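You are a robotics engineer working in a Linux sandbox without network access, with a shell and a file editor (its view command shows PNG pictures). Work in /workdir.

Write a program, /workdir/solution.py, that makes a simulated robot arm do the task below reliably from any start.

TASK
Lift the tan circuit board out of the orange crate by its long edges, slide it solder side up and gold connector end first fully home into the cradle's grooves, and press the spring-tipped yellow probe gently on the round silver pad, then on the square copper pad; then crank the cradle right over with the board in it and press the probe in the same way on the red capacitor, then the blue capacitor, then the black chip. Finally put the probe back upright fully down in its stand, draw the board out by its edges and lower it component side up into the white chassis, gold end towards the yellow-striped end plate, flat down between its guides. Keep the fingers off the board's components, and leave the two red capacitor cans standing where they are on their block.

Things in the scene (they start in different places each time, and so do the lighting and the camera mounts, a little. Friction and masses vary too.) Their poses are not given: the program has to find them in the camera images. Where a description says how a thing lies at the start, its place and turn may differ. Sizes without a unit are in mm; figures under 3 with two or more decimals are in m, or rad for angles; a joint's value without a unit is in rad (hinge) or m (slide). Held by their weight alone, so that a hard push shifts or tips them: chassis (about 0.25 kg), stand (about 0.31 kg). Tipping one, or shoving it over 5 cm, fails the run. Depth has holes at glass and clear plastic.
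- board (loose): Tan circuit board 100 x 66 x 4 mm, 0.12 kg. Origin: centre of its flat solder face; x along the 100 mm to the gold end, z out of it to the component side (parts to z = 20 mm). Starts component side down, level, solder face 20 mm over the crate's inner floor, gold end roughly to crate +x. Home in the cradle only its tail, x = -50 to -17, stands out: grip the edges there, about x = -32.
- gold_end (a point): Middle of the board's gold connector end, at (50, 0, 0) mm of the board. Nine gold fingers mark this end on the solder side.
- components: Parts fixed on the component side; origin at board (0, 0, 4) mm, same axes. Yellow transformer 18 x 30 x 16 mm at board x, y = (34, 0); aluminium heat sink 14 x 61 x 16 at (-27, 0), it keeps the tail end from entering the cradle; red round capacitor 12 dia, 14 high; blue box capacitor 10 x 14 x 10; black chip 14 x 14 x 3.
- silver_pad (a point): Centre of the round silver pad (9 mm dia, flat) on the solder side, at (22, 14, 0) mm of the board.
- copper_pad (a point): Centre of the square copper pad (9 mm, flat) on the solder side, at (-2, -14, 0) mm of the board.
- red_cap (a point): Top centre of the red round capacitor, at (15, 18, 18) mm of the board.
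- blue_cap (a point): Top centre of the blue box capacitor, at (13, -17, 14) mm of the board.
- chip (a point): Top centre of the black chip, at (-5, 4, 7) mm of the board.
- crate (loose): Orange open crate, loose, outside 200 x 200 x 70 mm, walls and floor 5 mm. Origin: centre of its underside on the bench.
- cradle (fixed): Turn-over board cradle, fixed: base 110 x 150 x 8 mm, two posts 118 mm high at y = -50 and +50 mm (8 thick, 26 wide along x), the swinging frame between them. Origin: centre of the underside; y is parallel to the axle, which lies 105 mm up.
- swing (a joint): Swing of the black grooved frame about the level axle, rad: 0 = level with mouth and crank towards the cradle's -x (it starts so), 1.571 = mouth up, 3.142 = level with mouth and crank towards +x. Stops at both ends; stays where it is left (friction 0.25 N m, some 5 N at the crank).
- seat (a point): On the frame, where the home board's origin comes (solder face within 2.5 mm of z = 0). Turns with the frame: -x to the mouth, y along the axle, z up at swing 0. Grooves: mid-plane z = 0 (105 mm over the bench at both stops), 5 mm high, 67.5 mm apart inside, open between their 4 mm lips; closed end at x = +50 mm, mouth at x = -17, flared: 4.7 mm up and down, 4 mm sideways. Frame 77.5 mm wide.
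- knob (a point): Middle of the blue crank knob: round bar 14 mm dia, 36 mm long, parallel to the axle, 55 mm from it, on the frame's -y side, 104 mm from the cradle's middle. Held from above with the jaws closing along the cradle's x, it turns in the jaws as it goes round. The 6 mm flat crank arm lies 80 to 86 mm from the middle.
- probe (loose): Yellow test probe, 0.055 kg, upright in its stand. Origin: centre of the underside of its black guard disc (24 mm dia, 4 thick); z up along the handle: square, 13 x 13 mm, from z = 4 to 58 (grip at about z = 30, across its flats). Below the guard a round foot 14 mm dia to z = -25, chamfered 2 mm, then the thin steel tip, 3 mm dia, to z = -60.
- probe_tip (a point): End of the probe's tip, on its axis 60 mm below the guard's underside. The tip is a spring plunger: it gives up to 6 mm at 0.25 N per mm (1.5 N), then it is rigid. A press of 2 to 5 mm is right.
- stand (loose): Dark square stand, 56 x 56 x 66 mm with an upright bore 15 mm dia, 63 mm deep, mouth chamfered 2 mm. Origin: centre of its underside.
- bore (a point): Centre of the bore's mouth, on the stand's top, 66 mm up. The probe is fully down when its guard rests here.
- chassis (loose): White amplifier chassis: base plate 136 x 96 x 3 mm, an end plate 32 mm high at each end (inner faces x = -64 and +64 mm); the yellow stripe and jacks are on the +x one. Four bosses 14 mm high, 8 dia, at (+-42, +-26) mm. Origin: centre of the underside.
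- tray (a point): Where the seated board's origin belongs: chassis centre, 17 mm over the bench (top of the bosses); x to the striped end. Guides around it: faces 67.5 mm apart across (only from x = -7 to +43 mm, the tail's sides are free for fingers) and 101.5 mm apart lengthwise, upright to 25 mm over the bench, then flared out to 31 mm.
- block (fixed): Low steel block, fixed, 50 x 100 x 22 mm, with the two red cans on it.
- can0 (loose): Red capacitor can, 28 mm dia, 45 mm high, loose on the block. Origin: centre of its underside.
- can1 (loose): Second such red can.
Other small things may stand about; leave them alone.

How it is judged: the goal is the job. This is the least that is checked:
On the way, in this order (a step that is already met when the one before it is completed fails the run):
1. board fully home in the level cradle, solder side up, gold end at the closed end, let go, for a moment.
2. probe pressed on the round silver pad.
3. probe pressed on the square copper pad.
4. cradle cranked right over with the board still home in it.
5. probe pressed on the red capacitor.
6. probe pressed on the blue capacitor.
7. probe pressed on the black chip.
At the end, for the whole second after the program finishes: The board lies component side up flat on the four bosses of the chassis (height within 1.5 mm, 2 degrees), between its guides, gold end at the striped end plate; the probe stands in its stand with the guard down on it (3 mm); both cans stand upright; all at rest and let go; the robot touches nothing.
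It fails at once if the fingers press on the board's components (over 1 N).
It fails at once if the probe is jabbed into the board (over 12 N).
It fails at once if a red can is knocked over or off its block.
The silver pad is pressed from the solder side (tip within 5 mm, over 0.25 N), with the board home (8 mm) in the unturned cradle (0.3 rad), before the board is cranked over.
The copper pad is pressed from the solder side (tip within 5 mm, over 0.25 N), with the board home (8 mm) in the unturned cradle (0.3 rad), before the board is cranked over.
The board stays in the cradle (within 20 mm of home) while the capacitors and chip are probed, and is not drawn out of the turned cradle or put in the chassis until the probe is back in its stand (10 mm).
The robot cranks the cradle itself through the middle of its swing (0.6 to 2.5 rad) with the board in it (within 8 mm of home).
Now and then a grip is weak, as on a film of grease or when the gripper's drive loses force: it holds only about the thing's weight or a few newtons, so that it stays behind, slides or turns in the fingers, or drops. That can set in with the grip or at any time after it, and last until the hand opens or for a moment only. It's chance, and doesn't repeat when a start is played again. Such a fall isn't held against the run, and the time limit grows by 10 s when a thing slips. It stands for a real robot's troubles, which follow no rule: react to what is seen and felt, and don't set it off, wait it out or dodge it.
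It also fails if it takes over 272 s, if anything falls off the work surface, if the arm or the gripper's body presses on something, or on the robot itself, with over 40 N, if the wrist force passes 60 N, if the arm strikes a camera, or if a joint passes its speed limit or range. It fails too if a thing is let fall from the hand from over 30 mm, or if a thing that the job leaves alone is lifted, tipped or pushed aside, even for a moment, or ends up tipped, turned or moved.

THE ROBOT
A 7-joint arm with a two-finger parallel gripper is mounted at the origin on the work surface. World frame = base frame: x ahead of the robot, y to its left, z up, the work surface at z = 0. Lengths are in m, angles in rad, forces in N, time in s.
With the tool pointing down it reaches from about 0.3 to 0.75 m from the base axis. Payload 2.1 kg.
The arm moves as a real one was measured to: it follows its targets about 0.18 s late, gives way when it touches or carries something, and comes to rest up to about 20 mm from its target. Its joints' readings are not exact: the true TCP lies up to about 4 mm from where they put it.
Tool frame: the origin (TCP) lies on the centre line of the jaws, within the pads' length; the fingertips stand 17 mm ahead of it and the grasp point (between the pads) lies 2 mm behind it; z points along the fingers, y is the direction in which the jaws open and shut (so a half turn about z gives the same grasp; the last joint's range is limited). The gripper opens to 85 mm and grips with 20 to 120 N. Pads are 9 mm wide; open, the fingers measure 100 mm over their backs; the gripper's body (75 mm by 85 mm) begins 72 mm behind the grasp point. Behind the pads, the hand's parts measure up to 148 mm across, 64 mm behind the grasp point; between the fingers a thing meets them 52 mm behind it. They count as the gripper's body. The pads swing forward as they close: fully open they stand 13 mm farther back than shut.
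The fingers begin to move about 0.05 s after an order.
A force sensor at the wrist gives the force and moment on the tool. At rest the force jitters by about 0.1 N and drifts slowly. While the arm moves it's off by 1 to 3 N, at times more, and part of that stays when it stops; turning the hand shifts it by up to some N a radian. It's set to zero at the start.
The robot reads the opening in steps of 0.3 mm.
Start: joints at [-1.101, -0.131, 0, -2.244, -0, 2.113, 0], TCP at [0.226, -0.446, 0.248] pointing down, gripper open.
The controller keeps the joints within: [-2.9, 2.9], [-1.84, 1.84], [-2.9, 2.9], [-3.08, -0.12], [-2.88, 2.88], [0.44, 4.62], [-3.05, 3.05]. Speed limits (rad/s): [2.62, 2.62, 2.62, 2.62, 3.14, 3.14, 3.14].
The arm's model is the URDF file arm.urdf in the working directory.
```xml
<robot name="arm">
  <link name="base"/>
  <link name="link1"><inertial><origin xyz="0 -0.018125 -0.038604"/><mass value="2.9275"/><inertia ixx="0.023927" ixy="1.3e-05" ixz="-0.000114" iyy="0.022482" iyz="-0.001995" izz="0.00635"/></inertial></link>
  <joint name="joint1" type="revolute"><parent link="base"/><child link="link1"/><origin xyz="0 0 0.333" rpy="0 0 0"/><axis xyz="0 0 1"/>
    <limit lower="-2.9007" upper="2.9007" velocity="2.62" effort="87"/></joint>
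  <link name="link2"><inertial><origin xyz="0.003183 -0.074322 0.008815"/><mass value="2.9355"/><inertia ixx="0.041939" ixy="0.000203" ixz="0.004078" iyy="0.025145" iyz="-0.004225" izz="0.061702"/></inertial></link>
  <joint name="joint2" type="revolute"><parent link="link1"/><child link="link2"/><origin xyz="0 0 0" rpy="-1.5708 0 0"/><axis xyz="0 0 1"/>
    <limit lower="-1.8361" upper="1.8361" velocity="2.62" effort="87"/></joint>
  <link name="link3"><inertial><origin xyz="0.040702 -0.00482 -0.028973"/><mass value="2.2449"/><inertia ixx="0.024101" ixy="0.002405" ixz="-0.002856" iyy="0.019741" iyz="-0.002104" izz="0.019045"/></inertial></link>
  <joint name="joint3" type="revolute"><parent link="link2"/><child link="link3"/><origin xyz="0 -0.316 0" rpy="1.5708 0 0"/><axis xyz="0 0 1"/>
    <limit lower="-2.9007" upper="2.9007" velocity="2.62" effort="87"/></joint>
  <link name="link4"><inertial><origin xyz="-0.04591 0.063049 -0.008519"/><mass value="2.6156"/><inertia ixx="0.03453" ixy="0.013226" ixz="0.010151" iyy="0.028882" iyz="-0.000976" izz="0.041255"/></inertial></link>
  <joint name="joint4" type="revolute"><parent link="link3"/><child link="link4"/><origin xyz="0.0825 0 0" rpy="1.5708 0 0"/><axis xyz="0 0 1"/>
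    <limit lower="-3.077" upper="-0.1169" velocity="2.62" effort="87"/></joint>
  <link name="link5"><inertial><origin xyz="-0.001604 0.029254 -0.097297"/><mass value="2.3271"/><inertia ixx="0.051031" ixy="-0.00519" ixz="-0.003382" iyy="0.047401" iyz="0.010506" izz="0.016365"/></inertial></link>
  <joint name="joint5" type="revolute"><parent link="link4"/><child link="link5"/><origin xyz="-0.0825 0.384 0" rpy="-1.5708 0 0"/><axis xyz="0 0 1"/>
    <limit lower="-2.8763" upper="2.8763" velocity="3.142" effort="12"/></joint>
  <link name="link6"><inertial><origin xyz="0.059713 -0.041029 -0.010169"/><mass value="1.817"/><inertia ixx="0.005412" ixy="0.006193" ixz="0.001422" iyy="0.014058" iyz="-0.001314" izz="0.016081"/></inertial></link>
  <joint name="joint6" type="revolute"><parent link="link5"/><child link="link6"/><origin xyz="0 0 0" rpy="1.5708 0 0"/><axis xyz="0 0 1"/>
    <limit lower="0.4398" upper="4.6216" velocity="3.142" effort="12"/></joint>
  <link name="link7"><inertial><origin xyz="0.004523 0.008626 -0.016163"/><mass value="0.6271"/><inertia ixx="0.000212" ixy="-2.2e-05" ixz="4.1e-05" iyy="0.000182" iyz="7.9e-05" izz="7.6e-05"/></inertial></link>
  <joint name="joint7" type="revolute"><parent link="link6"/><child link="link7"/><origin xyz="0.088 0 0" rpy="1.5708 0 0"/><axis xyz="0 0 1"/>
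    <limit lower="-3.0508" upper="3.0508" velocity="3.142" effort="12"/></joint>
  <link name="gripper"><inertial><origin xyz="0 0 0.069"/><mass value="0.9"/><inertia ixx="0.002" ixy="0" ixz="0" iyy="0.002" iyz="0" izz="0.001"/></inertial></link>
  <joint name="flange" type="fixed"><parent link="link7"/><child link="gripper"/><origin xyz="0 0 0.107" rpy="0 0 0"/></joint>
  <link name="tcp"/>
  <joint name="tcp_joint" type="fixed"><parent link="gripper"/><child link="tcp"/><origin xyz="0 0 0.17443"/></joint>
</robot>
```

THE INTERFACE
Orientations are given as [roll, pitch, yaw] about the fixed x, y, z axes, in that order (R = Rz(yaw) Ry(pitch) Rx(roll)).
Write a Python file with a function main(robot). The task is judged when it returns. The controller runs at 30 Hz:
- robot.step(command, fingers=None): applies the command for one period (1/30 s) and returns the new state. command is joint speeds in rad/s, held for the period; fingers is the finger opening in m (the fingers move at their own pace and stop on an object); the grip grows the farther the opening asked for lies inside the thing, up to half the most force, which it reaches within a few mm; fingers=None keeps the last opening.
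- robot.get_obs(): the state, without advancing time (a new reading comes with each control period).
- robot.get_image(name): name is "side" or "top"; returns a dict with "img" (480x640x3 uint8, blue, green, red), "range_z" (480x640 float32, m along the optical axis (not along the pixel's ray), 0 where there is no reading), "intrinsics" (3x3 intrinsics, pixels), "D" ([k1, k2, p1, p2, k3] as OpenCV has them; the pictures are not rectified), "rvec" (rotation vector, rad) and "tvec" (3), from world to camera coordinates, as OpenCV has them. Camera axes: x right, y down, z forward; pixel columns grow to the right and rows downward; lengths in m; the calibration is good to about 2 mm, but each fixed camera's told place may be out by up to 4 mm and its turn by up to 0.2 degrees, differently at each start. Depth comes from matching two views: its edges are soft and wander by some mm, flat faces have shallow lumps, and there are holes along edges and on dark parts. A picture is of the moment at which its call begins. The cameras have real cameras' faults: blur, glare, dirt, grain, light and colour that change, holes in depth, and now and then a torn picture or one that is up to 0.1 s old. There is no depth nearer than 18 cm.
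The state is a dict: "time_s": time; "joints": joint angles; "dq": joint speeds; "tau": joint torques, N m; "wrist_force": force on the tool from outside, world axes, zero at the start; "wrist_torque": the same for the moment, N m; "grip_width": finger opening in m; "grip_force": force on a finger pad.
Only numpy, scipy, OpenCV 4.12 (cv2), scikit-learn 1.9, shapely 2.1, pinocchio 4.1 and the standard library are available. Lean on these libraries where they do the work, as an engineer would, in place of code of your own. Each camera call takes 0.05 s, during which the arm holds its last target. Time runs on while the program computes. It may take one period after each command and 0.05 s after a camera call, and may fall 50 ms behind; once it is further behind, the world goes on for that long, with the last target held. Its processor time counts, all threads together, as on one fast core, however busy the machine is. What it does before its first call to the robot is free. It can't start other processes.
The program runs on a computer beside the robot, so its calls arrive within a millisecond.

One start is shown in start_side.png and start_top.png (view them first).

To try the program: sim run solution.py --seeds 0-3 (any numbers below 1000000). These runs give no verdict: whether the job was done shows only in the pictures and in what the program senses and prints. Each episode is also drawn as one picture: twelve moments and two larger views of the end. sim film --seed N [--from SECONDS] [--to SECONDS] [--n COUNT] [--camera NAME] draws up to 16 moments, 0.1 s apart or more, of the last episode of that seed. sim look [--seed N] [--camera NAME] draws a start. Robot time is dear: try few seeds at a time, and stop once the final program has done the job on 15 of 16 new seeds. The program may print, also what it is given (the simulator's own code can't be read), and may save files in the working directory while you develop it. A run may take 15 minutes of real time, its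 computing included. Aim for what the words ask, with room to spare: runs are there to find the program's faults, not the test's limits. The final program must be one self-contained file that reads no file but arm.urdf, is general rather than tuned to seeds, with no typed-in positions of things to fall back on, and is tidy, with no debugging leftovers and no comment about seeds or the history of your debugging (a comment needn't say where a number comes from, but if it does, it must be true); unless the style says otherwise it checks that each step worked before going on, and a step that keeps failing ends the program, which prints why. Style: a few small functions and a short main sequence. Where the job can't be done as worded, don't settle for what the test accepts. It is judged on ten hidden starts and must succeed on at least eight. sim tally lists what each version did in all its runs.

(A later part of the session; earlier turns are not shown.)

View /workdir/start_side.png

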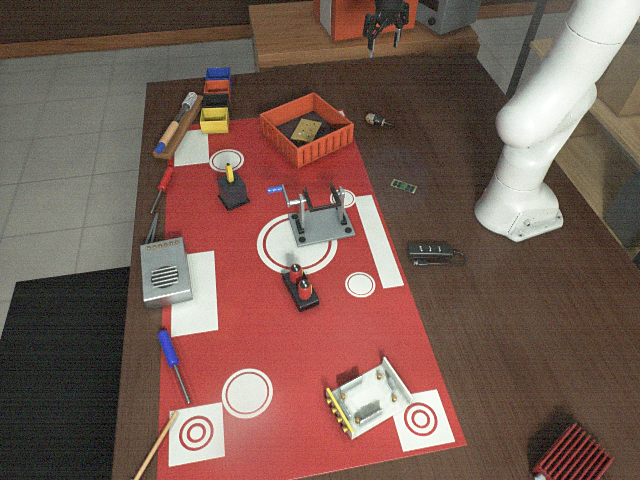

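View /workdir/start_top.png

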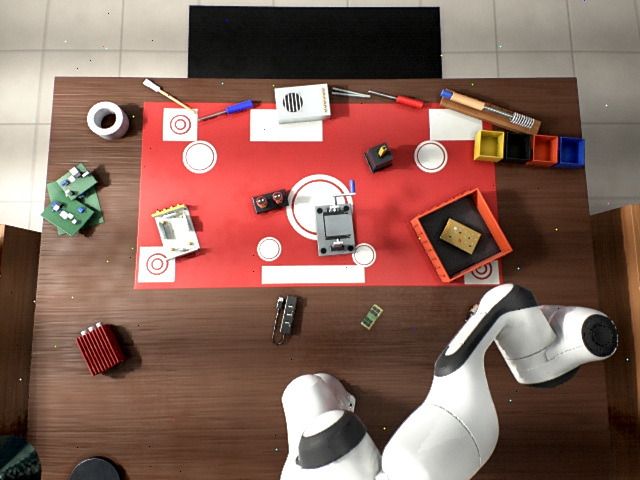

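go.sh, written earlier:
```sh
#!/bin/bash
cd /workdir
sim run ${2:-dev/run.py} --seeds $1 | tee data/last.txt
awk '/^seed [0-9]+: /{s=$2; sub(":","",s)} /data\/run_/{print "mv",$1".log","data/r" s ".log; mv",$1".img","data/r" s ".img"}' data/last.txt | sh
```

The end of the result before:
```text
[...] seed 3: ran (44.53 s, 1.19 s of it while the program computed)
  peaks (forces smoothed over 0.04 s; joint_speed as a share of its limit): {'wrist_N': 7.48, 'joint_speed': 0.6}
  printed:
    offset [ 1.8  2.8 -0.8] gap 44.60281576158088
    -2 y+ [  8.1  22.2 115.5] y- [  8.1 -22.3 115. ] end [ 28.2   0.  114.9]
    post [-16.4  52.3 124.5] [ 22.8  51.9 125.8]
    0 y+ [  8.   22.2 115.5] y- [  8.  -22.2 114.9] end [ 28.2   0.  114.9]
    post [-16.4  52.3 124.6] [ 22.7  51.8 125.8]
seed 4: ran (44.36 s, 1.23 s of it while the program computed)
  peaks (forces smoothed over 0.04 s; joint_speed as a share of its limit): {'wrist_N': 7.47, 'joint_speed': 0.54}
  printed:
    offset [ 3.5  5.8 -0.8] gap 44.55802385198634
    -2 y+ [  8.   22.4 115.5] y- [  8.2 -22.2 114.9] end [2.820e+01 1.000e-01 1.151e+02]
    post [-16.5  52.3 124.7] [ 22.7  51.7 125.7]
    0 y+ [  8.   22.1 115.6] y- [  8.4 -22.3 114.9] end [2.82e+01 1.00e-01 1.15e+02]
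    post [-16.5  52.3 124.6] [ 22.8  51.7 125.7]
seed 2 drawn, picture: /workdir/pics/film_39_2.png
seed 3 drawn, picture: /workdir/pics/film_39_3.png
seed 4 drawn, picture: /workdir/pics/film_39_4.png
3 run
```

```bash
cd /workdir; cp solution.py dev/v1_solution.py; python3 - <<'E'
s=open('solution.py').read()
head=s[:s.index('def pad_evidence')]
head=head.replace('''class Failed(Exception):
    """A step went wrong and cannot be put right."""
''','''class Failed(Exception):
    """A step went wrong and cannot be put right."""


class Slipped(Exception):
    """The thing in the hand is not where it should be; the step has to be taken again."""
''')
head=head.replace('''def heading(T):''','''def moved(T, shift):
    return pose(*shift) @ T


def heading(T):''')
head=head.replace("UP = np.array([0.0, 0.0, 1.0])","UP = np.array([0.0, 0.0, 1.0])\ninv = np.linalg.inv").replace("np.linalg.inv(","inv(")
head=head.replace('''CLOSED_END = 32.5
SEAT_X = CLOSED_END - 50
''','''SEAT_X = -17.5  # the home board's origin, from the axle
''')
head=head.replace('''BOARD = [box(-50, 50, -33, 33, 0, 4)]
''','''PLATE = box(-50, 50, -33, 33, 0, 4)
SOLDER_SIDE = [drum(22, 14, 4.5, -0.1, 0), box(-6.5, 2.5, -18.5, -9.5, -0.1, 0)]
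COMPONENT_SIDE = [box(25, 43, -15, 15, 4, 20), drum(15, 18, 6, 4, 18), box(8, 18, -24, -10, 4, 14),
                  box(-12, 2, -3, 11, 4, 7)]
''')
body='''def solder_up(board):
    return board[2, 2] < 0


def board_shape(board):
    return [PLATE, *(SOLDER_SIDE if solder_up(board) else COMPONENT_SIDE)]


def yellowness(bgr):
    """Well above zero on the tan board and the yellow probe; zero or less on red, orange, white and grey."""
    blue, green, red = np.moveaxis(bgr, -1, 0)
    return (green - blue - 0.5 * np.abs(red - green)) / (green + 40)


def depth_gap(view, points):
    """How far behind the points the camera sees a surface; negative where something hides them."""
    u, v = np.clip(np.round(view.project(points)).astype(int), 0, [639, 479]).T
    return view.depth[v, u] - apply(view.T, points)[:, 2]


def board_shows(view, board):
    """Whether the camera sees a tan surface where this pose puts the board's middle."""
    face = 0 if solder_up(board) else 4
    points = apply(board, MM * np.array([(x, y, face) for x in range(-10, 41, 5) for y in range(-26, 27, 4)]))
    there = np.abs(depth_gap(view, points) + (0 if solder_up(board) else 6 * MM)) < 15 * MM
    return np.mean(there & (yellowness(view.colour(view.project(points)[None])[0]) > 0.04)) > 0.4


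def pad_evidence(views, board):
    """Positive if the silver and copper pads show where this pose of the board puts them."""
    points = apply(board, MM * np.array([(22, 14, 0), (-22, -14, 0), (2, 14, 0), (-2, -14, 0)]))
    total = 0
    for view in views:
        seen = depth_gap(view, points) > -20 * MM
        blue, green, _ = view.colour(view.project(points)[None])[0].T
        total += seen[:2].all() * (blue[0] - blue[1]) + seen[2:].all() * (green[2] - green[3])
    return total


def gold_end_first(views, board):
    """Of a solder-side-up pose and its half turn, the one that has the pads in the right places."""
    return max((board, board @ pose(yaw=np.pi)), key=lambda T: pad_evidence(views, T))


class Scene:
    """The two cameras, brought into agreement with each other, and the poses of the things they found."""

    def __init__(self, robot):
        self.robot = robot
        top, side = views = View(robot, "top", 7), View(robot, "side", 5)
        grid = height_map(top)
        cradle = locate([top], CRADLE, spot(grid, CRADLE_RELIEF, 360))
        side.T = side.T @ pose(*(locate([side], CRADLE, cradle) - cradle)[:2])
        stand = locate(views, STAND, spot(grid, STAND, 90))
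        chassis = locate(views, CHASSIS, spot(grid, CHASSIS_RELIEF, 360))

        def sights(x):
            return [(view, parts, inv(view.T) @ twist(error) @ view.T @ planar(place))
                    for view, error in zip(views, x[9:].reshape(2, 6))
                    for parts, place in zip((CRADLE, STAND, CHASSIS), x[:9].reshape(3, 3))]

        x = fit(sights, np.r_[cradle, stand, chassis, np.zeros(12)],
                np.r_[[0.01, 0.01, 0.2] * 3, [0.002] * 6, [0.005] * 3, [0.003] * 3])
        self.cradle, self.stand, self.chassis = map(planar, x[:9].reshape(3, 3))
        top.T, side.T = twist(x[9:15]) @ top.T, twist(x[15:]) @ side.T
        self.mounts = {"top": top.T, "side": side.T}
        self.spare = planar(locate([top], BOARD_IN_CRATE[1:], spot(grid, BOARD_IN_CRATE, 180)))
        self.board = gold_end_first(views, self.spare @ pose(z=25 * MM, roll=np.pi))
        self.swing = 0.0

    def look(self, name="side", count=3):
        view = View(self.robot, name, count)
        view.T = self.mounts[name]
        return view

    def seat(self):
        """Pose of the home board, which lies on the lower lips of the grooves."""
        return self.cradle @ pose(z=(AXLE - 0.5) * MM, pitch=self.swing) @ pose(SEAT_X * MM, 0, 2 * MM, roll=np.pi)

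    def knob(self, swing):
        return at(self.cradle, -CRANK * np.cos(swing), KNOB_Y, AXLE + CRANK * np.sin(swing))

    def short_of_home(self):
        """How far the board stands out of the cradle; None if it is not in the grooves."""
        view, seat = self.look(), self.seat()
        parts = [box(-50, -49, -33, 33, 0, 4), *board_shape(seat)[1:]]
        gaps = np.arange(-2, 60) * MM
        poses = np.array([seat @ pose(-gap) for gap in gaps])
        gap = gaps[edge_scores([view], parts, poses).argmax()]
        gap = fit(lambda x: [(view, parts, seat @ pose(-x[0], x[1]))], [gap, 0], np.array([0.005, 0.002]))[0]
        print("  short", round(gap / MM, 1))
        return gap if board_shows(view, seat @ pose(-gap)) else None


# ---------------------------------------------------------------- arm

# The arm acts like a damped spring in its joints and at its flange, working against dry friction.
JOINT_K, FLANGE_K = np.diag([40.0, 30, 50, 25, 35, 25, 10]), np.diag([400.0] * 3 + [15.0] * 3)
JOINT_D, FLANGE_D = np.diag([4.0, 6, 5, 5, 3, 2, 1]), np.diag([37.0] * 3 + [2.0] * 3)
FRICTION = 0.92 * np.array([0.75, 1.25, 0.6, 1.0, 0.4, 0.57, 0.52])
ROTOR_INERTIA = 0.1 * np.eye(7)
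WRIST_LEVER = 0.29  # from the point that the wrist moment is taken about to the fingertips
TRAVEL_Z = 0.225


def down(position, yaw):
    return pose(*position, roll=np.pi, yaw=yaw)


def as_goal(hand):
    """A hand pose as (x, y, z, roll, pitch, yaw), with the yaw in the middle of the last joint's range."""
    roll, pitch, yaw = pin.rpy.matrixToRpy(hand[:3, :3].copy())
    bearing = np.arctan2(hand[1, 3], hand[0, 3])
    return np.r_[hand[:3, 3], nearest(roll, np.pi, 2 * np.pi), pitch, nearest(yaw, bearing, 2 * np.pi)]


def wrist_turn(hand):
    return as_goal(hand)[5] - np.arctan2(hand[1, 3], hand[0, 3])


class Arm:
    """Cartesian motion in the cameras' world frame, with friction compensation and force guards."""

    def __init__(self, robot):
        self.robot, self.obs = robot, robot.get_obs()
        self.model = pin.buildModelFromUrdf("arm.urdf")
        self.data = self.model.createData()
        self.tcp, self.flange = self.model.getFrameId("tcp"), self.model.getFrameId("gripper")
        self.sent = self.obs["joints"].copy()
        self.wanted = deque([self.sent] * 3, maxlen=3)
        self.forces = deque([np.zeros(3)], maxlen=10)
        self.speed, self.trim, self.offset = np.zeros(7), np.zeros(7), np.zeros(3)
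        self.opening = None
        self.goal = as_goal(self.pose())

    def pose(self, q=None):
        pin.framesForwardKinematics(self.model, self.data, self.obs["joints"] if q is None else q)
        return moved(self.data.oMf[self.tcp].homogeneous, self.offset)

    def position(self):
        return self.pose()[:3, 3]

    def jacobian(self, q, frame):
        return pin.computeFrameJacobian(self.model, self.data, q, frame, pin.LOCAL_WORLD_ALIGNED)

    def force(self, count=3):
        return np.mean(list(self.forces)[-count:], axis=0)

    def solve(self, goal):
        """Joint angles for a goal near the last one; the third joint stays where it is."""
        q, want = self.wanted[-1].copy(), pose(*goal)
        for _ in range(2):
            T, J = self.pose(q), self.jacobian(q, self.tcp)
            J[:, 2] = 0
            miss = np.r_[want[:3, 3] - T[:3, 3], pin.log3(want[:3, :3] @ T[:3, :3].T)]
            q += np.linalg.lstsq(J, miss, rcond=None)[0]
        if np.any(q < self.model.lowerPositionLimit + 0.08) or np.any(q > self.model.upperPositionLimit - 0.08):
            raise Failed(f"{np.round(goal, 2)} is out of the arm's reach")
        return q

    def tick(self, goal, soft=False):
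        """One control period. The target leads the wanted angles by the spring stretch that the motion needs.

        Unless `soft`, a lasting error is integrated away."""
        q = self.solve(goal)
        speed = (q - self.wanted[-1]) / DT
        acceleration = np.clip((speed - self.speed) / DT, -3, 3)
        error = self.wanted[0] - self.obs["joints"]
        J = self.jacobian(q, self.flange)
        stiffness, damping = JOINT_K + J.T @ FLANGE_K @ J, JOINT_D + J.T @ FLANGE_D @ J
        if not soft:
            self.trim += 2.5 * DT * stiffness @ np.clip(error, -0.007, 0.007)
        torque = (self.trim + 0.3 * stiffness @ error + damping @ (speed + 0.5 * DT * acceleration)
                  + (pin.crba(self.model, self.data, q) + ROTOR_INERTIA) @ acceleration
                  + FRICTION * np.clip((speed + error / 0.15) / 0.006, -1, 1))
        command = np.clip((q + np.linalg.solve(stiffness, torque) - self.sent) / DT, -2, 2)
        self.obs = self.robot.step(command, self.opening)
        self.sent, self.speed, self.goal = self.sent + command * DT, speed, goal
        self.wanted.append(q)
        # Across the tool, the moment is a much steadier measure of the force than the force reading is.
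        axis = self.pose()[:3, 2]
        self.forces.append(np.cross(self.obs["wrist_torque"], axis) / WRIST_LEVER
                           + axis * (self.obs["wrist_force"] @ axis))

    def wait(self, seconds, soft=False):
        for _ in range(round(seconds / DT)):
            self.tick(self.goal, soft)

    def settle(self):
        for _ in range(40):
            self.tick(self.goal)
            if np.linalg.norm(self.position() - self.goal[:3]) < 0.7 * MM and np.abs(self.obs["dq"]).max() < 0.01:
                return

    def relax(self):
        """Stop pushing: take the present position as the goal."""
        self.goal = np.r_[self.position(), self.goal[3:]]
        self.wanted.extend([self.solve(self.goal)] * 3)
        self.speed = np.zeros(7)

    def follow(self, path, seconds, limit=12.0, soft=False):
        """Run smoothly through the goals path(0..1). False if a force over the limit stopped it."""
        rest, trim, count = self.force(), self.trim.copy(), int(seconds / DT) + 1
        for u in np.arange(1, count + 1) / count:
            self.tick(path(u ** 3 * (10 - 15 * u + 6 * u * u)), soft)
            if np.linalg.norm(self.force() - rest) > limit:
                self.trim = trim
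                self.relax()
                return False
        return True

    def go(self, hand, speed=0.3):
        start, end = self.goal, as_goal(hand)
        distance, turn = np.linalg.norm(end[:3] - start[:3]), np.abs(end[3:] - start[3:]).max()
        seconds = max(distance / speed, 0.25 + 2.6 * np.sqrt(distance), turn / 0.9, 1.1 * np.sqrt(turn))
        if not self.follow(lambda s: start + s * (end - start), seconds):
            raise Failed(f"the hand met an obstacle at {np.round(self.position(), 3)}")

    def shift(self, by, speed=0.3):
        self.go(moved(pose(*self.goal), by), speed)

    def rise(self, z=TRAVEL_Z):
        if self.goal[2] < z - MM:
            self.shift((z - self.goal[2]) * UP)

    def over(self, hand, z=TRAVEL_Z):
        """Go up to travelling height and across to above a pose."""
        self.rise(z)
        self.go(moved(hand, (z - hand[2, 3]) * UP))

    def park(self):
        """Get out of both cameras' way."""
        self.over(down([0.12, -0.48, 0], -1.3), 0.25)
        self.wait(0.2)

    def yielding(self, push, rate):
        """One period's step away from a force, at `rate` m/s per N."""
        size = np.linalg.norm(push)
        return np.r_[rate * DT * push * np.clip(size - 0.2, 0, 3) / (size + 1e-9), 0, 0, 0]

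    def feel(self, direction, distance, speed, limit, give=0.0):
        """Advance until something pushes back with `limit` N, giving way to sideways forces.

        Returns where the TCP was then, or None if nothing was met."""
        self.wait(0.2, soft=True)
        rest, trim = self.force(5), self.trim.copy()
        for k in range(int(distance / speed / DT) + 6):
            push = self.force() - rest
            if -push @ direction > limit:
                self.trim = trim
                self.relax()
                return self.position()
            aside = push - direction * (push @ direction) - UP * np.clip(push @ UP, -1, 1) * (1 - direction[2] ** 2)
            advance = np.clip(distance - k * speed * DT, 0, speed * DT)
            self.tick(self.goal + np.r_[direction * advance, 0, 0, 0] + self.yielding(aside, give))
        return None

    def grip(self, opening, speed=0.025):
        """Close the fingers; the hand centres itself on a thing that one finger meets first."""
        rest, jaws, start = self.force(5), self.pose()[:3, 1], self.obs["grip_width"]
        while self.opening > opening:
            squeezing = self.obs["grip_force"] > 10
            start = self.opening = max(opening, start - (0.05 if squeezing else speed) * DT)
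            push = jaws * ((self.force(2) - rest) @ jaws)
            self.tick(self.goal + self.yielding(push, 0 if squeezing else 0.005), soft=True)
        self.wait(0.3, soft=True)
        self.relax()

    def release(self, opening):
        for self.opening in np.linspace(self.obs["grip_width"], opening, 12):
            self.tick(self.goal, soft=True)
        self.wait(0.15, soft=True)

    def firm(self):
        return self.obs["grip_force"] > 40

    def empty(self):
        return self.obs["grip_width"] < self.opening + 1.5 * MM


# ---------------------------------------------------------------- calibration

FINGERTIP = 17  # ahead of the TCP when the fingers are shut
RAIL_TOUCH, END_TOUCH = 22.3, 24.9  # the TCP's cradle y and x when the shut fingers touch a rail or the closed end


def touch(arm, start, direction):
    arm.go(start)
    met = arm.feel(direction, 0.028, 0.01, 2.0)
    if met is None:
        raise Failed("the fingertips did not find the cradle")
    arm.go(start)
    return met


def calibrate(arm, scene):
    """Tie the arm's frame to the cameras' by touching the cradle along each of its axes."""
    cradle = scene.cradle
    yaw = nearest(heading(cradle), -np.pi / 2, np.pi)
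    inside, post = down(at(cradle, 9, 7, 98 + FINGERTIP), yaw), down(at(cradle, 0, 50, 127 + FINGERTIP), yaw)
    arm.opening = 0.0
    arm.over(inside)
    for axis, start, expected in ((1, inside, RAIL_TOUCH), (0, inside, END_TOUCH), (2, post, 118 + FINGERTIP)):
        if start is post:
            arm.rise(post[2, 3])
        met = touch(arm, start, -UP if start is post else cradle[:3, axis])
        error = cradle[:3, axis] * (expected * MM - apply(inv(cradle), met)[axis])
        arm.offset += error
        arm.goal = arm.goal + np.r_[error, 0, 0, 0]
    print("offset", np.round(arm.offset / MM, 1))


# ---------------------------------------------------------------- board

TAIL = -33
BOARD_OPEN, BOARD_SHUT = 80 * MM, 58 * MM
DRAW = 72 * MM  # from home to just clear of the cradle's mouth


def tail_grip(board, target):
    """Hand pose for gripping the board's tail, turned so that the wrist can also bring it to the target."""
    hand = board @ pose(TAIL * MM, 0, 2 * MM, roll=0 if solder_up(board) else np.pi) @ pose(z=-3 * MM)

    def effort(hand):
        here, there = wrist_turn(hand), wrist_turn(target @ inv(board) @ hand)
        return abs(here - there) + 10 * (max(abs(here), abs(there)) > 2.7)

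    return min((hand, hand @ pose(yaw=np.pi)), key=effort)


def grip_board(arm, board, target):
    """Grip the tail's edges; returns the board's pose in the hand."""
    hand = tail_grip(board, target)
    arm.opening = BOARD_OPEN
    arm.over(hand @ pose(z=-30 * MM))
    arm.go(hand @ pose(z=-30 * MM))
    arm.settle()
    met = arm.feel(hand[:3, 2], 30 * MM, 0.025, 3.0)
    if met is not None and np.linalg.norm(met - hand[:3, 3]) > 5 * MM:
        raise Slipped("the fingers did not get down beside the board")
    arm.settle()
    for _ in range(3):
        arm.grip(BOARD_SHUT)
        if arm.firm() or arm.empty():
            break
        print("weak grip", arm.obs["grip_force"])
        arm.release(BOARD_OPEN - 6 * MM)
    if not arm.firm():
        raise Slipped("no firm grip on the board")
    print("grip", np.round(apply(inv(hand), arm.position()) / MM, 1))
    return inv(hand @ pose(z=apply(inv(hand), arm.position())[2])) @ board


def check_held_board(arm, scene, held):
    """The board's pose in the hand as the side camera sees it."""
    arm.settle()
    view, hand = scene.look(), arm.pose()
    parts = board_shape(hand @ held)

    def slid(x, across=0.0):
        return pose(x[0], across, x[1], pitch=x[2]) @ held

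    x = fit(lambda x: [(view, parts, hand @ slid(x, x[3]))], np.zeros(4), np.array([0.002, 0.001, 0.05, 0.002]))
    print("  held", np.round(x * [1e3, 1e3, 57.3, 1e3], 1), board_shows(view, hand @ slid(x)))
    if arm.empty() or not arm.firm() or not board_shows(view, hand @ slid(x)) or abs(x[2]) > 0.07:
        raise Slipped("the board moved in the fingers")
    return slid(x)


def push_home(arm, scene, distance):
    met = arm.feel(scene.seat()[:3, 0], distance + 20 * MM, 0.02, 6.0, give=0.002)
    print("home", None if met is None else np.round(apply(inv(scene.seat()), met) / MM, 1))
    return met


def load(arm, scene):
    """Lift the board and slide it home into the cradle."""
    seat = scene.seat()
    held = grip_board(arm, scene.board, seat)
    arm.shift(15 * MM * UP, 0.03)
    mouth = moved(seat @ pose(-DRAW), 0.5 * MM * UP)
    arm.over(mouth @ inv(held))
    arm.go(moved(mouth, 45 * MM * UP) @ inv(held))
    held = check_held_board(arm, scene, held)
    arm.go(mouth @ inv(held), 0.05)
    arm.settle()
    push_home(arm, scene, DRAW)
    arm.release(BOARD_OPEN)
    arm.rise()
    scene.short_of_home()


def unload(arm, scene):
    """Draw the board out of the cradle and lower it into the chassis."""
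    seat, tray = scene.seat(), scene.chassis @ pose(z=17 * MM)
    held = grip_board(arm, seat, tray)
    print("draw", arm.feel(-seat[:3, 0], DRAW, 0.03, 12, give=0.002))
    arm.over(tray @ inv(held))
    arm.go(moved(tray, 85 * MM * UP) @ inv(held))
    held = check_held_board(arm, scene, held)
    arm.go(moved(tray, 21 * MM * UP) @ inv(held))
    arm.settle()
    scene.look()
    met = arm.feel(-UP, 35 * MM, 0.01, 4.0, give=0.003)
    print("tray", np.round(apply(inv(tray), (arm.pose() @ held)[:3, 3]) / MM, 1))
    arm.release(BOARD_OPEN)
    arm.park()
    scene.look(), scene.look("top")


# ---------------------------------------------------------------- crank

def crank(arm, scene, stop):
    """Crank the frame to one of its stops."""
    start, yaw = scene.swing, nearest(heading(scene.cradle) + np.pi / 2, 0, np.pi)
    outward = -2 * MM * scene.cradle[:3, 1]

    def hand(swing):
        return down(scene.knob(swing) + outward + 2 * MM * UP, yaw)

    def path(share):
        # The soft arm lags behind; its lead is kept tangent to the circle, so that it does not strain the axle.
        x, _, z = apply(inv(scene.cradle), arm.position()) - (AXLE + 2) * MM * UP
        swing = nearest(np.arctan2(z, -x), np.pi / 2, 2 * np.pi)
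        tangent = scene.cradle[:3, :3] @ [np.sin(swing), 0, np.cos(swing)]
        wanted = start + share * (stop - start + 0.2 * np.sign(stop - start))
        return as_goal(moved(hand(swing), CRANK * MM * (wanted - swing) * tangent))

    arm.opening = 30 * MM
    arm.over(hand(start))
    arm.go(hand(start))
    arm.settle()
    arm.grip(12.5 * MM)
    print("knob", np.round(apply(inv(hand(start)), arm.position()) / MM, 1), arm.obs["grip_force"])
    print(arm.follow(path, 1 + 1.5 * abs(stop - start), 30, soft=True))
    arm.wait(0.2, soft=True)
    arm.relax()
    arm.release(30 * MM)
    arm.rise((AXLE + 18 + FINGERTIP) * MM)
    arm.opening = 0.0
    arm.go(moved(hand(stop), (16 + FINGERTIP) * MM * UP))
    met = arm.feel(-UP, 35 * MM, 0.012, 8.0)
    print("knob top", met[2] / MM - FINGERTIP)
    scene.swing = stop
    arm.rise()
    scene.short_of_home()


# ---------------------------------------------------------------- probe

PROBE_GRIP, PROBE_TIP = 30 * MM, -60 * MM
PROBE_OPEN, PROBE_SHUT = 26 * MM, 7 * MM
SPRING, PRESS = 250.0, 3.5 * MM


def take_probe(arm, scene, centre):
    """Grip the probe and lift it out of its stand; returns its pose in the hand.

    With `centre`, a first grip across the other flats finds the handle's place along the pads."""
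    yaw = nearest(heading(scene.stand), 0, np.pi / 2)
    yaws = [yaw - np.sign(yaw) * np.pi / 2, yaw] if centre else [yaw]
    hand = down(at(scene.stand, 0, 0, STAND_TOP) + PROBE_GRIP * UP, yaws[0])
    arm.opening = PROBE_OPEN
    arm.over(hand)
    arm.go(moved(hand, 50 * MM * UP))
    arm.settle()
    arm.go(hand, 0.05)
    for turn in yaws:
        if arm.opening < PROBE_OPEN:
            arm.release(PROBE_OPEN)
            arm.go(down(np.r_[arm.goal[:2], hand[2, 3]], turn))
        arm.settle()
        arm.grip(PROBE_SHUT, 0.01)
        print("probe", np.round((arm.position() - hand[:3, 3]) / MM, 1), arm.obs["grip_force"])
    scene.stand = pose(*arm.goal[:2], yaw=yaw)
    arm.shift(30 * MM * UP, 0.035)
    arm.rise()
    scene.look()
    return pose(z=PROBE_GRIP, roll=np.pi)


def contact_height(heights, forces, expected):
    """The likeliest height at which the tip's spring began to give, from the drawing and the force so far."""
    guesses = expected + np.arange(-5, 5, 0.2) * MM
    rest = np.array(forces) - SPRING * np.clip(guesses[:, None] - np.array(heights), 0, None)
    return guesses[np.argmin(rest.var(1) * len(forces) / 0.5 + ((guesses - expected) / (1.2 * MM)) ** 2)]


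def press(arm, scene, held, point):
    """Press the tip on a point; True if the spring was felt."""
    hand = pose(*(point - PROBE_TIP * UP)) @ inv(held)
    expected = hand[2, 3]
    arm.over(hand)
    arm.settle()
    scene.look()
    arm.go(moved(hand, 7 * MM * UP))
    arm.settle()
    heights, forces, contact = [], [], expected
    while arm.goal[2] > max(contact, expected - 3 * MM) - PRESS:
        arm.tick(arm.goal - np.r_[0.005 * DT * UP, 0, 0, 0])
        heights.append(arm.position()[2])
        forces.append(arm.force(1)[2])
        contact = contact_height(heights, forces, expected)
    arm.wait(0.5)
    felt = arm.force(10)[2] - np.median([f for z, f in zip(heights, forces) if z > contact])
    print("press", np.round([(contact - expected) / MM, (contact - arm.position()[2]) / MM, felt], 2))
    scene.look()
    arm.rise()
    return felt > 0.3


def return_probe(arm, scene, held):
    hand = scene.stand @ pose(z=STAND_TOP * MM) @ inv(held)
    arm.over(hand)
    scene.look()
    arm.go(moved(hand, 31 * MM * UP))
    arm.settle()
    met = arm.feel(-UP, 45 * MM, 0.015, 2.5, give=0.004)
    print("stand", np.round((met - hand[:3, 3]) / MM, 1))
    arm.release(PROBE_OPEN)
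    arm.rise()
    scene.look()


def probe(arm, scene, points, centre):
    held = take_probe(arm, scene, centre)
    for point in points.values():
        press(arm, scene, held, at(scene.seat(), *point))
    return_probe(arm, scene, held)


def main(robot):
    arm = Arm(robot)
    arm.park()
    scene = Scene(robot)
    calibrate(arm, scene)
    load(arm, scene)
    probe(arm, scene, PADS, centre=True)
    crank(arm, scene, np.pi)
    probe(arm, scene, COMPONENTS, centre=False)
    unload(arm, scene)
'''
open('solution.py','w').write(head+body)
r=open('dev/run.py').read()
r=r.replace("s.position(),s.goal,","s.position(),s.goal[:5],").replace("    sc={k:v","""    L=np.array(LOG); w=(L[:,15]-L[:,38]>.0016)&(L[:,16]>.5)&(L[:,16]<45); e=np.diff(np.r_[0,w,0]); 
    for a,b in zip(np.nonzero(e>0)[0],np.nonzero(e<0)[0]):
        if b-a>7 and L[a+5,38]==L[b-1,38]: print('WEAK %.1f-%.1f force %.1f'%(L[a,0],L[b-1,0],np.median(L[a:b,16])))
    sc={k:v""").replace("traceback.print_exc()","print(traceback.format_exc()[-330:])")
open('dev/run.py','w').write(r)
E
dev/go.sh 3-5
```

```text
seed 3: ran (72.32 s, 1.17 s of it while the program computed)
  peaks (forces smoothed over 0.04 s; joint_speed as a share of its limit): {'wrist_N': 29.37, 'joint_speed': 0.59}
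  printed:
      15.5 offset [-2.8 -1.1 -0.8]
      26.6 grip [-0.6  0.4 -1. ]
      31.8   held [-0.5 -0.7 -2.6 -0.2] True
      37.0 home [-33.4  -0.4  -1.1]
      38.7   short 1.5
      45.0 probe [ 0.  -0.2  0.3] 54.568565990539355
      49.2 probe [-0.1 -1.   0.4] 6.215451881289482
      57.9 press [-3.2   3.49  0.22]
      64.3 press [-3.2   3.58 -0.52]
      70.1 stand [ 4.9 -2.2 44.9]
    rkdir/solution.py", line 451, in shift
        self.go(moved(pose(*self.goal), by), speed)
        ~~~~~~~^^^^^^^^^^^^^^^^^^^^^^^^^^^^^^^^^^^^
      File "/workdir/solution.py", line 448, in go
        raise Failed(f"the hand met an obstacle at {np.round(self.position(), 3)}")
    solution.Failed: the hand met an obstacle at [ 0.627 -0.25   0.143]
    
    WEAK 49.1-50.5 force 5.9
    data/run_1514882
seed 4: ran (142.22 s, 1.19 s of it while the program computed)
  peaks (forces smoothed over 0.04 s; joint_speed as a share of its limit): {'wrist_N': 16.9, 'joint_speed': 0.79}
  printed:
      15.1 offset [-5.6  0.5 -0.8]
      24.3 grip [-0.5  0.6 -1.2]
      29.0   held [ 0.6  0.1 -1.5 -0.4] True
      34.4 home [-32.1  -0.3  -2.8]
      36.1   short 0.4
      43.7 probe [0.4 0.3 0.4] 57.92622564653357
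      48.1 probe [0.7 0.4 0.4] 57.755118671411765
      56.2 press [-0.4   3.19  0.88]
      62.2 press [-0.8   3.2   0.71]
      68.7 stand [0.3 0.2 0.4]
      74.9 knob [0.  0.2 0.2] 15.869557857513428
      80.6 True
      84.0 knob top 112.32697135044796
      85.1   short 1.2
      91.1 probe [0.2 0.2 0.4] 57.88599460659498
      98.7 press [0.2  3.11 0.74]
     104.2 press [-0.2   3.27  0.69]
     109.4 press [0.6  3.36 1.18]
     115.7 stand [0.2 0.1 0.4]
     123.9 grip [-0.2 -0.2 -0.9]
     126.7 draw None
     130.9   held [-0.5  0.3 -1.7  2.1] True
     135.8 tray [0.4 1.  0.4]
    data/run_1173997
seed 5: ran (135.34 s, 1.18 s of it while the program computed)
  peaks (forces smoothed over 0.04 s; joint_speed as a share of its limit): {'wrist_N': 15.0, 'joint_speed': 0.63}
  printed:
      14.9 offset [-3.5  3.4 -1.2]
      22.7 grip [ 0.7 -0.3 -1.1]
      28.2   held [-2.3  0.2  1.1  0. ] True
      33.8 home [-34.1  -0.5  -3.1]
      35.5   short 1.4
      41.1 probe [0.3 0.1 0.4] 53.29153567286994
      45.3 probe [ 0.3 -0.4  0.4] 54.67977161675541
      52.7 press [0.4  3.2  0.74]
      58.3 press [0.2  3.06 0.65]
      64.3 stand [ 0.1 -0.1  0.2]
      69.9 knob [0.  0.4 0.2] 15.880256295204163
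      75.7 True
      79.2 knob top 112.36359947620684
      80.3   short 1.0
      86.3 probe [ 0.1 -0.1  0.4] 54.83056893582379
      93.3 press [0.4  3.11 0.74]
      98.7 press [0.4  3.27 0.57]
     103.9 press [0.4  3.15 0.52]
     110.1 stand [ 0.1 -0.2  0.4]
     117.9 grip [-0.2 -0.3 -0.9]
     120.7 draw None
     125.3   held [ 0.3  0.8 -0.8 -1.1] True
     129.6 tray [-0.1 -0.4  0.6]
    data/run_966585
seed 3 drawn, picture: /workdir/pics/film_42_3.png
seed 4 drawn, picture: /workdir/pics/film_42_4.png
seed 5 drawn, picture: /workdir/pics/film_42_5.png
3 run
```

```bash
cd /workdir; python3 dev/pl.py 4 14 999; cat > dev/ov2.py <<'E'
import sys; sys.path.insert(0,'dev'); from ov import *
o=[]
for seed in map(int,sys.argv[1:]):
    V,sc=looks(seed); row=[]
    for v in V:
        H=v.l['hand']
        if v.l['by']=='check_held_board':
            c=[H@pose(yaw=f)@pose(z=4*MM)@pose(roll=r)@pose(33*MM,0,-2*MM) for f in (0,np.pi) for r in ([0] if v.l['t']<70 else [np.pi])]
            B=max(c,key=lambda B:board_shows(v,B)); row.append(draw(v,[(board_shape(B),B)],B[:3,3],6,38))
        if v.l['by'] in('take_probe',):
            P=H@pose(z=30*MM,roll=np.pi); row.append(draw(v,[(PROBE[:3],P)],P[:3,3],6,38))
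    while len(row)<4: row.append(row[0]*0)
    o.append(np.hstack(row[:4]))
cv2.imwrite('pics/t.png',np.vstack(o))
E
python3 dev/ov2.py 3 4 5
```

View /workdir/pics/p.png

View /workdir/pics/t.png

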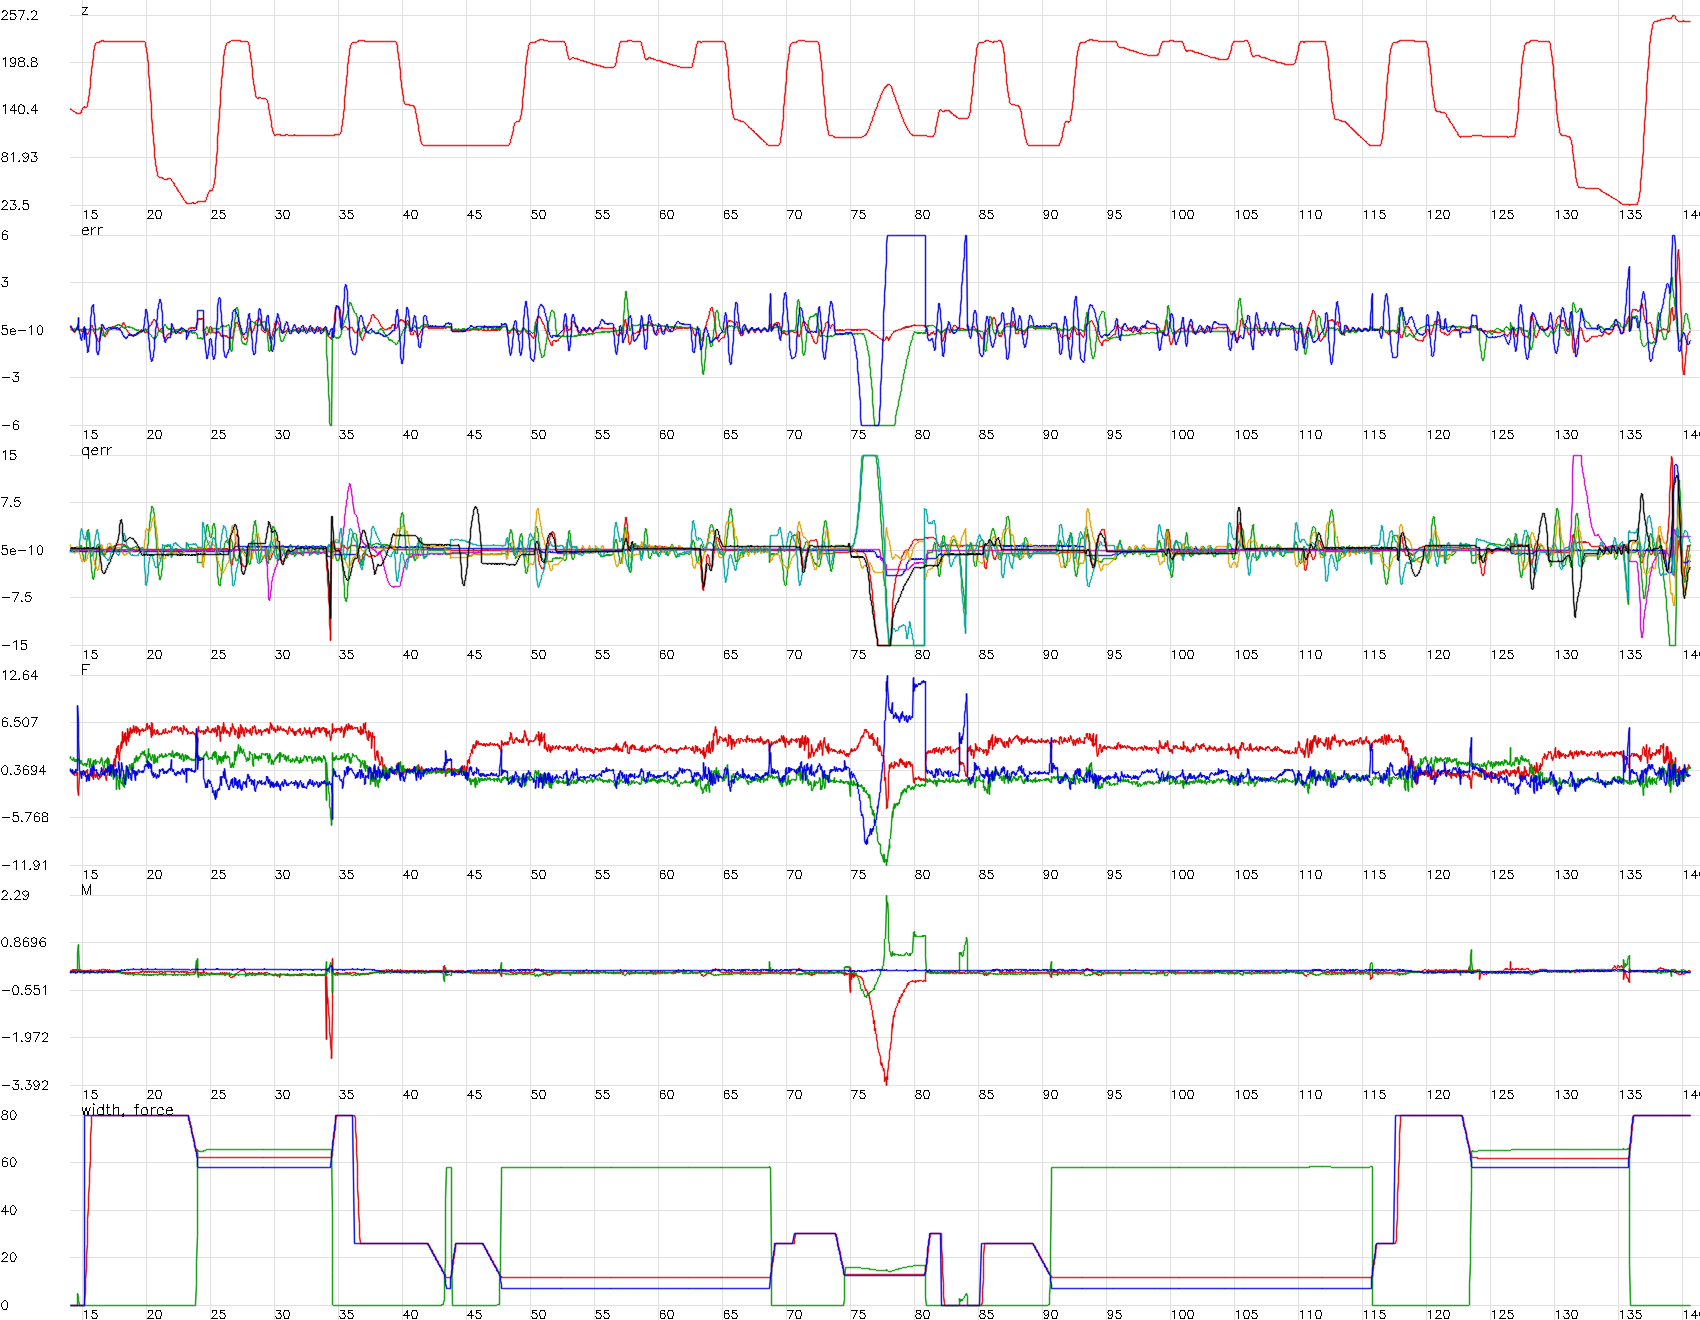

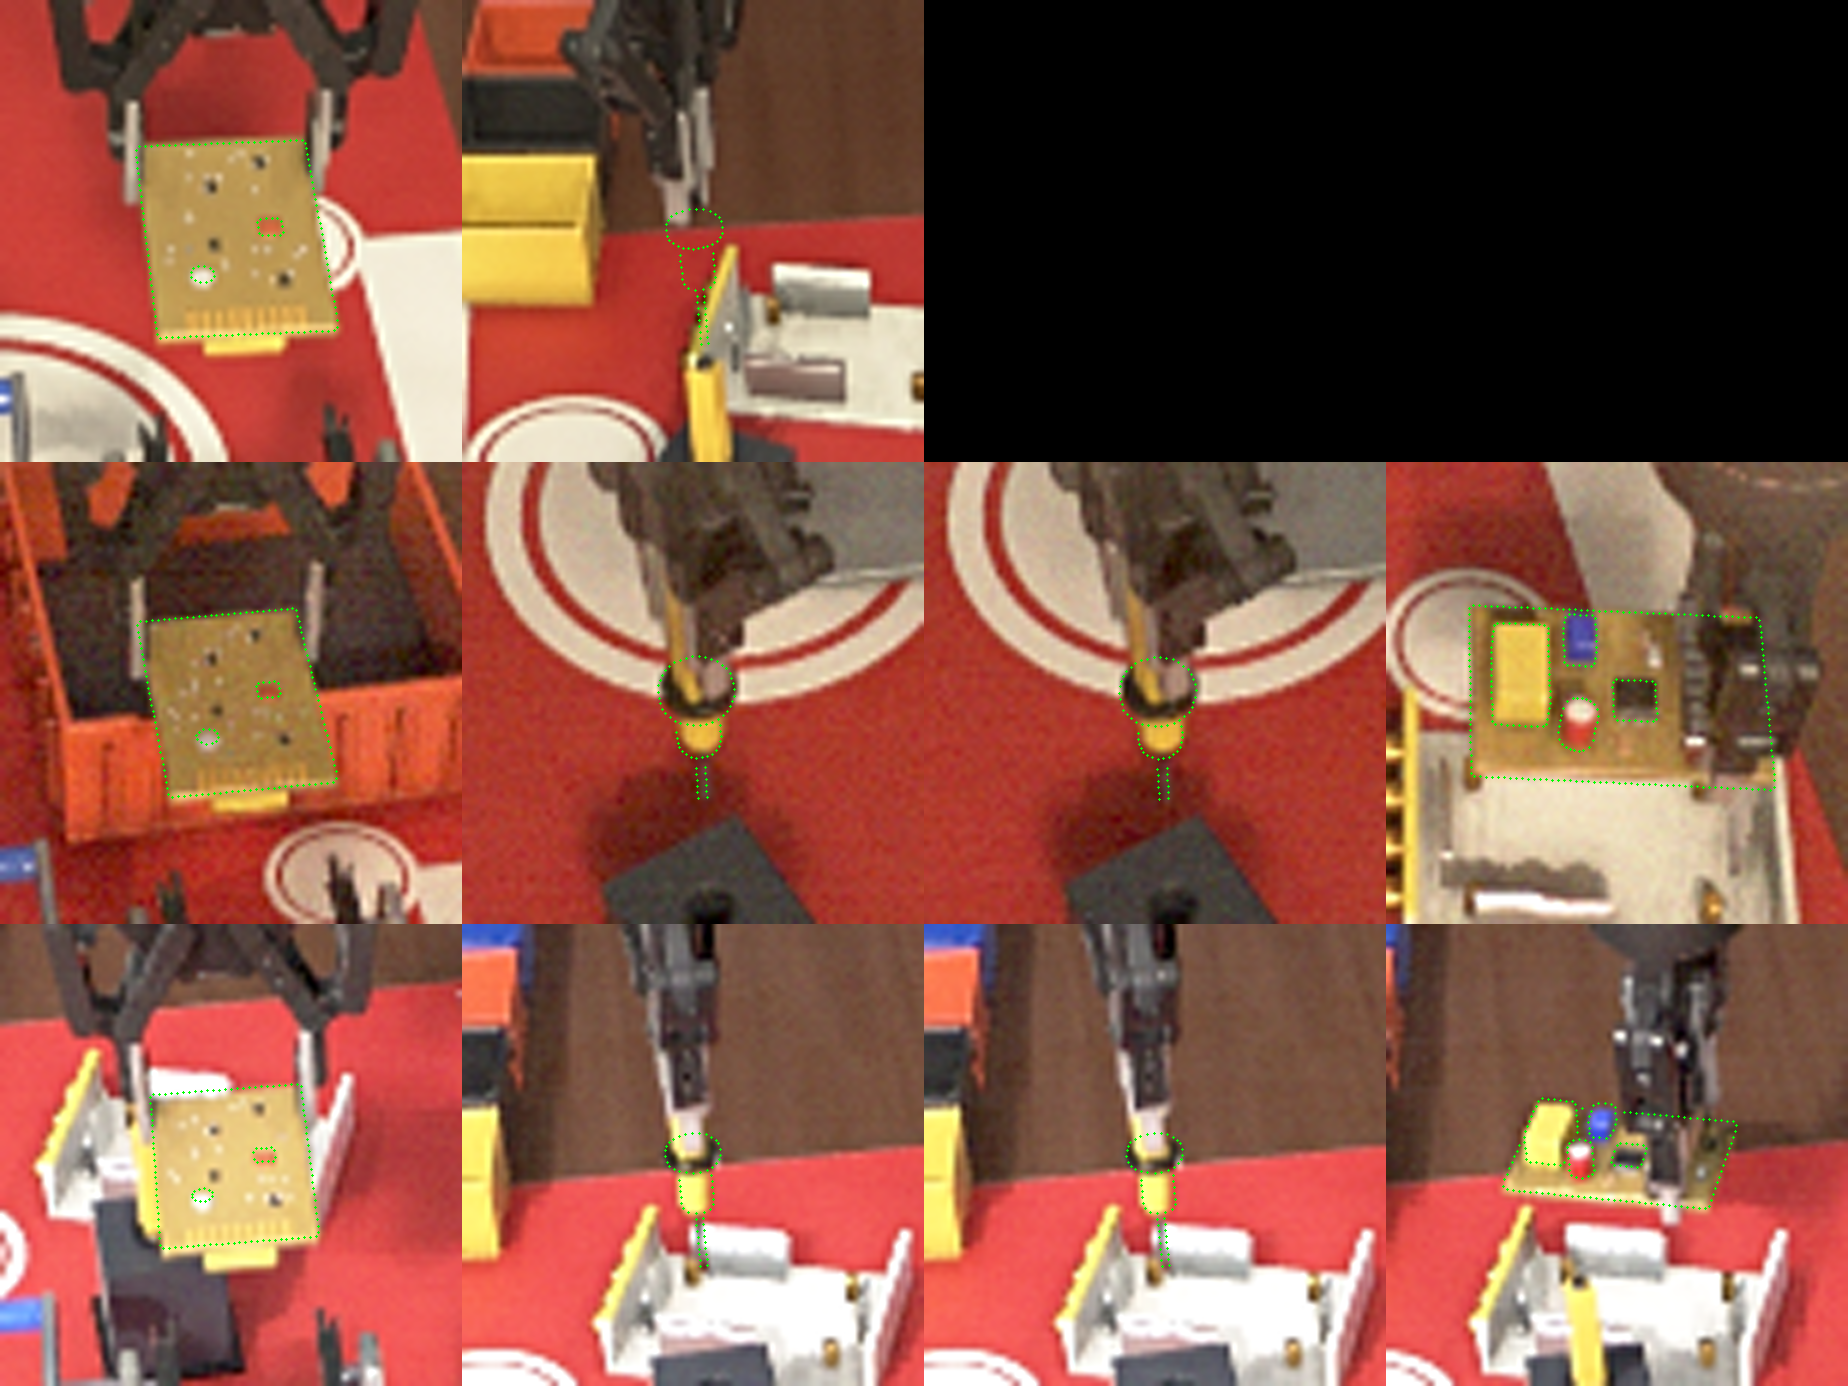

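```bash
cd /workdir; cat > dev/hp.py <<'E'
import sys,time; sys.path.insert(0,'dev'); from ov import *
def est(view,hand,held):
    def slid(x): return pose(x[2],pitch=x[1]) @ held @ pose(z=-x[0])
    tries=np.stack(np.meshgrid(np.arange(-8,41,1.5)*MM,np.radians(np.arange(-12,13,2)),[0.]),-1).reshape(-1,3)
    poses=np.array([hand@slid(x) for x in tries])
    foot=poses[:,:3,3]-20*MM*poses[:,:3,2]
    foot=foot[:,None]+MM*np.array([[0,0,-3],[3,0,-3],[-3,0,-3],[0,0,-8]])
    yellow=yellowness(view.colour(view.project(foot))).mean(1)
    score=edge_scores([view],PROBE[1:3],poses)*np.clip(yellow/.25,0,1)
    x=fit(lambda x:[(view,PROBE[:3],hand@slid(x))],tries[score.argmax()],np.array([.002,.02,.0005]))
    return x,score.max(),yellow[score.argmax()]
for seed in (2,3,4,5):
    V,sc=looks(seed)
    for v in V:
        if v.l['by'] in('press','return_probe','take_probe') and v.l['hand'][2,3]>.22:
            G=pose(z=30*MM,roll=np.pi); t=time.time()
            x,s,y=est(v,v.l['hand'],G); x2,_,_=est(v,v.l['hand']@pose(z=-.025),G)
            print(seed,v.l['by'],round(v.l['t']),x*[1e3,57.3,1e3],'%.1f %.2f'%(s,y),x2*[1e3,57.3,1e3],'%.2f'%(time.time()-t))
E
OMP_NUM_THREADS=1 python3 dev/hp.py
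```

```text
2 press 46 [-1.4  0.4  1.2] 7.3 0.39 [23.7  0.8  0.4] 0.03
2 press 52 [-2.1  2.6  0. ] 10.3 0.41 [23.   1.6  0. ] 0.03
2 press 90 [-1.7  0.4  1.4] 9.3 0.39 [23.2  1.1  0.3] 0.03
2 press 96 [-3.   1.8  0.5] 10.4 0.40 [21.9  1.5  0.1] 0.03
2 press 101 [-4.   0.5  1.1] 8.2 0.40 [21.1  0.8  0.4] 0.03
3 take_probe 51 [32.6  5.3  0.5] 4.7 0.33 [31.9 -7.4 -0.2] 0.03
3 press 54 [27.9  9.8  0. ] 4.7 0.26 [ 18.3 -10.5  -0.2] 0.03
3 press 60 [24.7 -6.6  0.3] 5.2 0.28 [42.4  6.4  0. ] 0.03
3 return_probe 67 [18.1 -7.9 -0.3] 4.7 0.27 [33.3 -6.6 -0.2] 0.02
4 take_probe 50 [-2.4 -1.1 -0.5] 9.5 0.40 [22.6 -1.  -0.2] 0.03
4 press 52 [-1.2 -0.7 -0.1] 7.9 0.40 [23.8 -0.4 -0.1] 0.03
4 press 58 [-0.4  0.  -0.5] 9.5 0.36 [24.6 -0.1 -0.3] 0.02
4 return_probe 65 [-2.8 -0.6 -0.5] 9.3 0.39 [22.2 -0.6 -0.2] 0.02
4 return_probe 70 [35.9  2.6 -0.2] 4.9 0.25 [-7.6  7.9  0.2] 0.02
4 take_probe 93 [-2.8 -1.1 -0.3] 9.6 0.39 [22.1 -0.5 -0.3] 0.02
4 press 95 [-0.2 -0.4 -0.2] 10.5 0.41 [24.8 -0.4 -0. ] 0.02
4 press 101 [-1.3  0.  -0.3] 9.4 0.40 [23.7 -0.  -0.2] 0.02
4 press 106 [-1.   0.1 -0.5] 7.4 0.40 [24.1 -0.  -0.3] 0.02
4 return_probe 112 [-2.7 -0.4 -0.3] 9.3 0.39 [22.3 -0.2 -0.3] 0.02
4 return_probe 117 [37.1  2.6 -0.1] 4.6 0.23 [-7.7  8.   0.2] 0.03
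5 take_probe 47 [0.2 1.7 0.2] 8.8 0.40 [25.3  1.   0.1] 0.03
5 press 49 [-1.4 -0.1  0.2] 9.2 0.38 [23.6 -0.1  0.2] 0.03
5 press 55 [-0.4 -0.2  0.1] 11.0 0.38 [24.7 -0.1  0.1] 0.02
5 return_probe 60 [0.5 1.4 0.2] 9.1 0.36 [25.5  1.1  0.1] 0.03
5 return_probe 66 [42.3  3.3  0. ] 4.1 0.18 [ -4.  -12.7  -0.1] 0.03
5 take_probe 88 [0.3 1.4 0.2] 8.7 0.40 [25.3  1.8 -0.1] 0.03
5 press 90 [-0.1 -0.2  0.1] 11.0 0.38 [24.9 -0.2  0.1] 0.03
5 press 95 [-0.9  1.5 -0.3] 11.7 0.39 [24.   1.1 -0.3] 0.03
5 press 100 [-1.3  0.  -0.1] 9.7 0.39 [23.8  0.  -0.1] 0.02
5 return_probe 106 [0.6 1.8 0.1] 9.1 0.38 [25.6  1.3 -0. ] 0.02
5 return_probe 112 [41.1  3.2  0. ] 4.0 0.19 [-4.3  2.2 -1.2] 0.03
```

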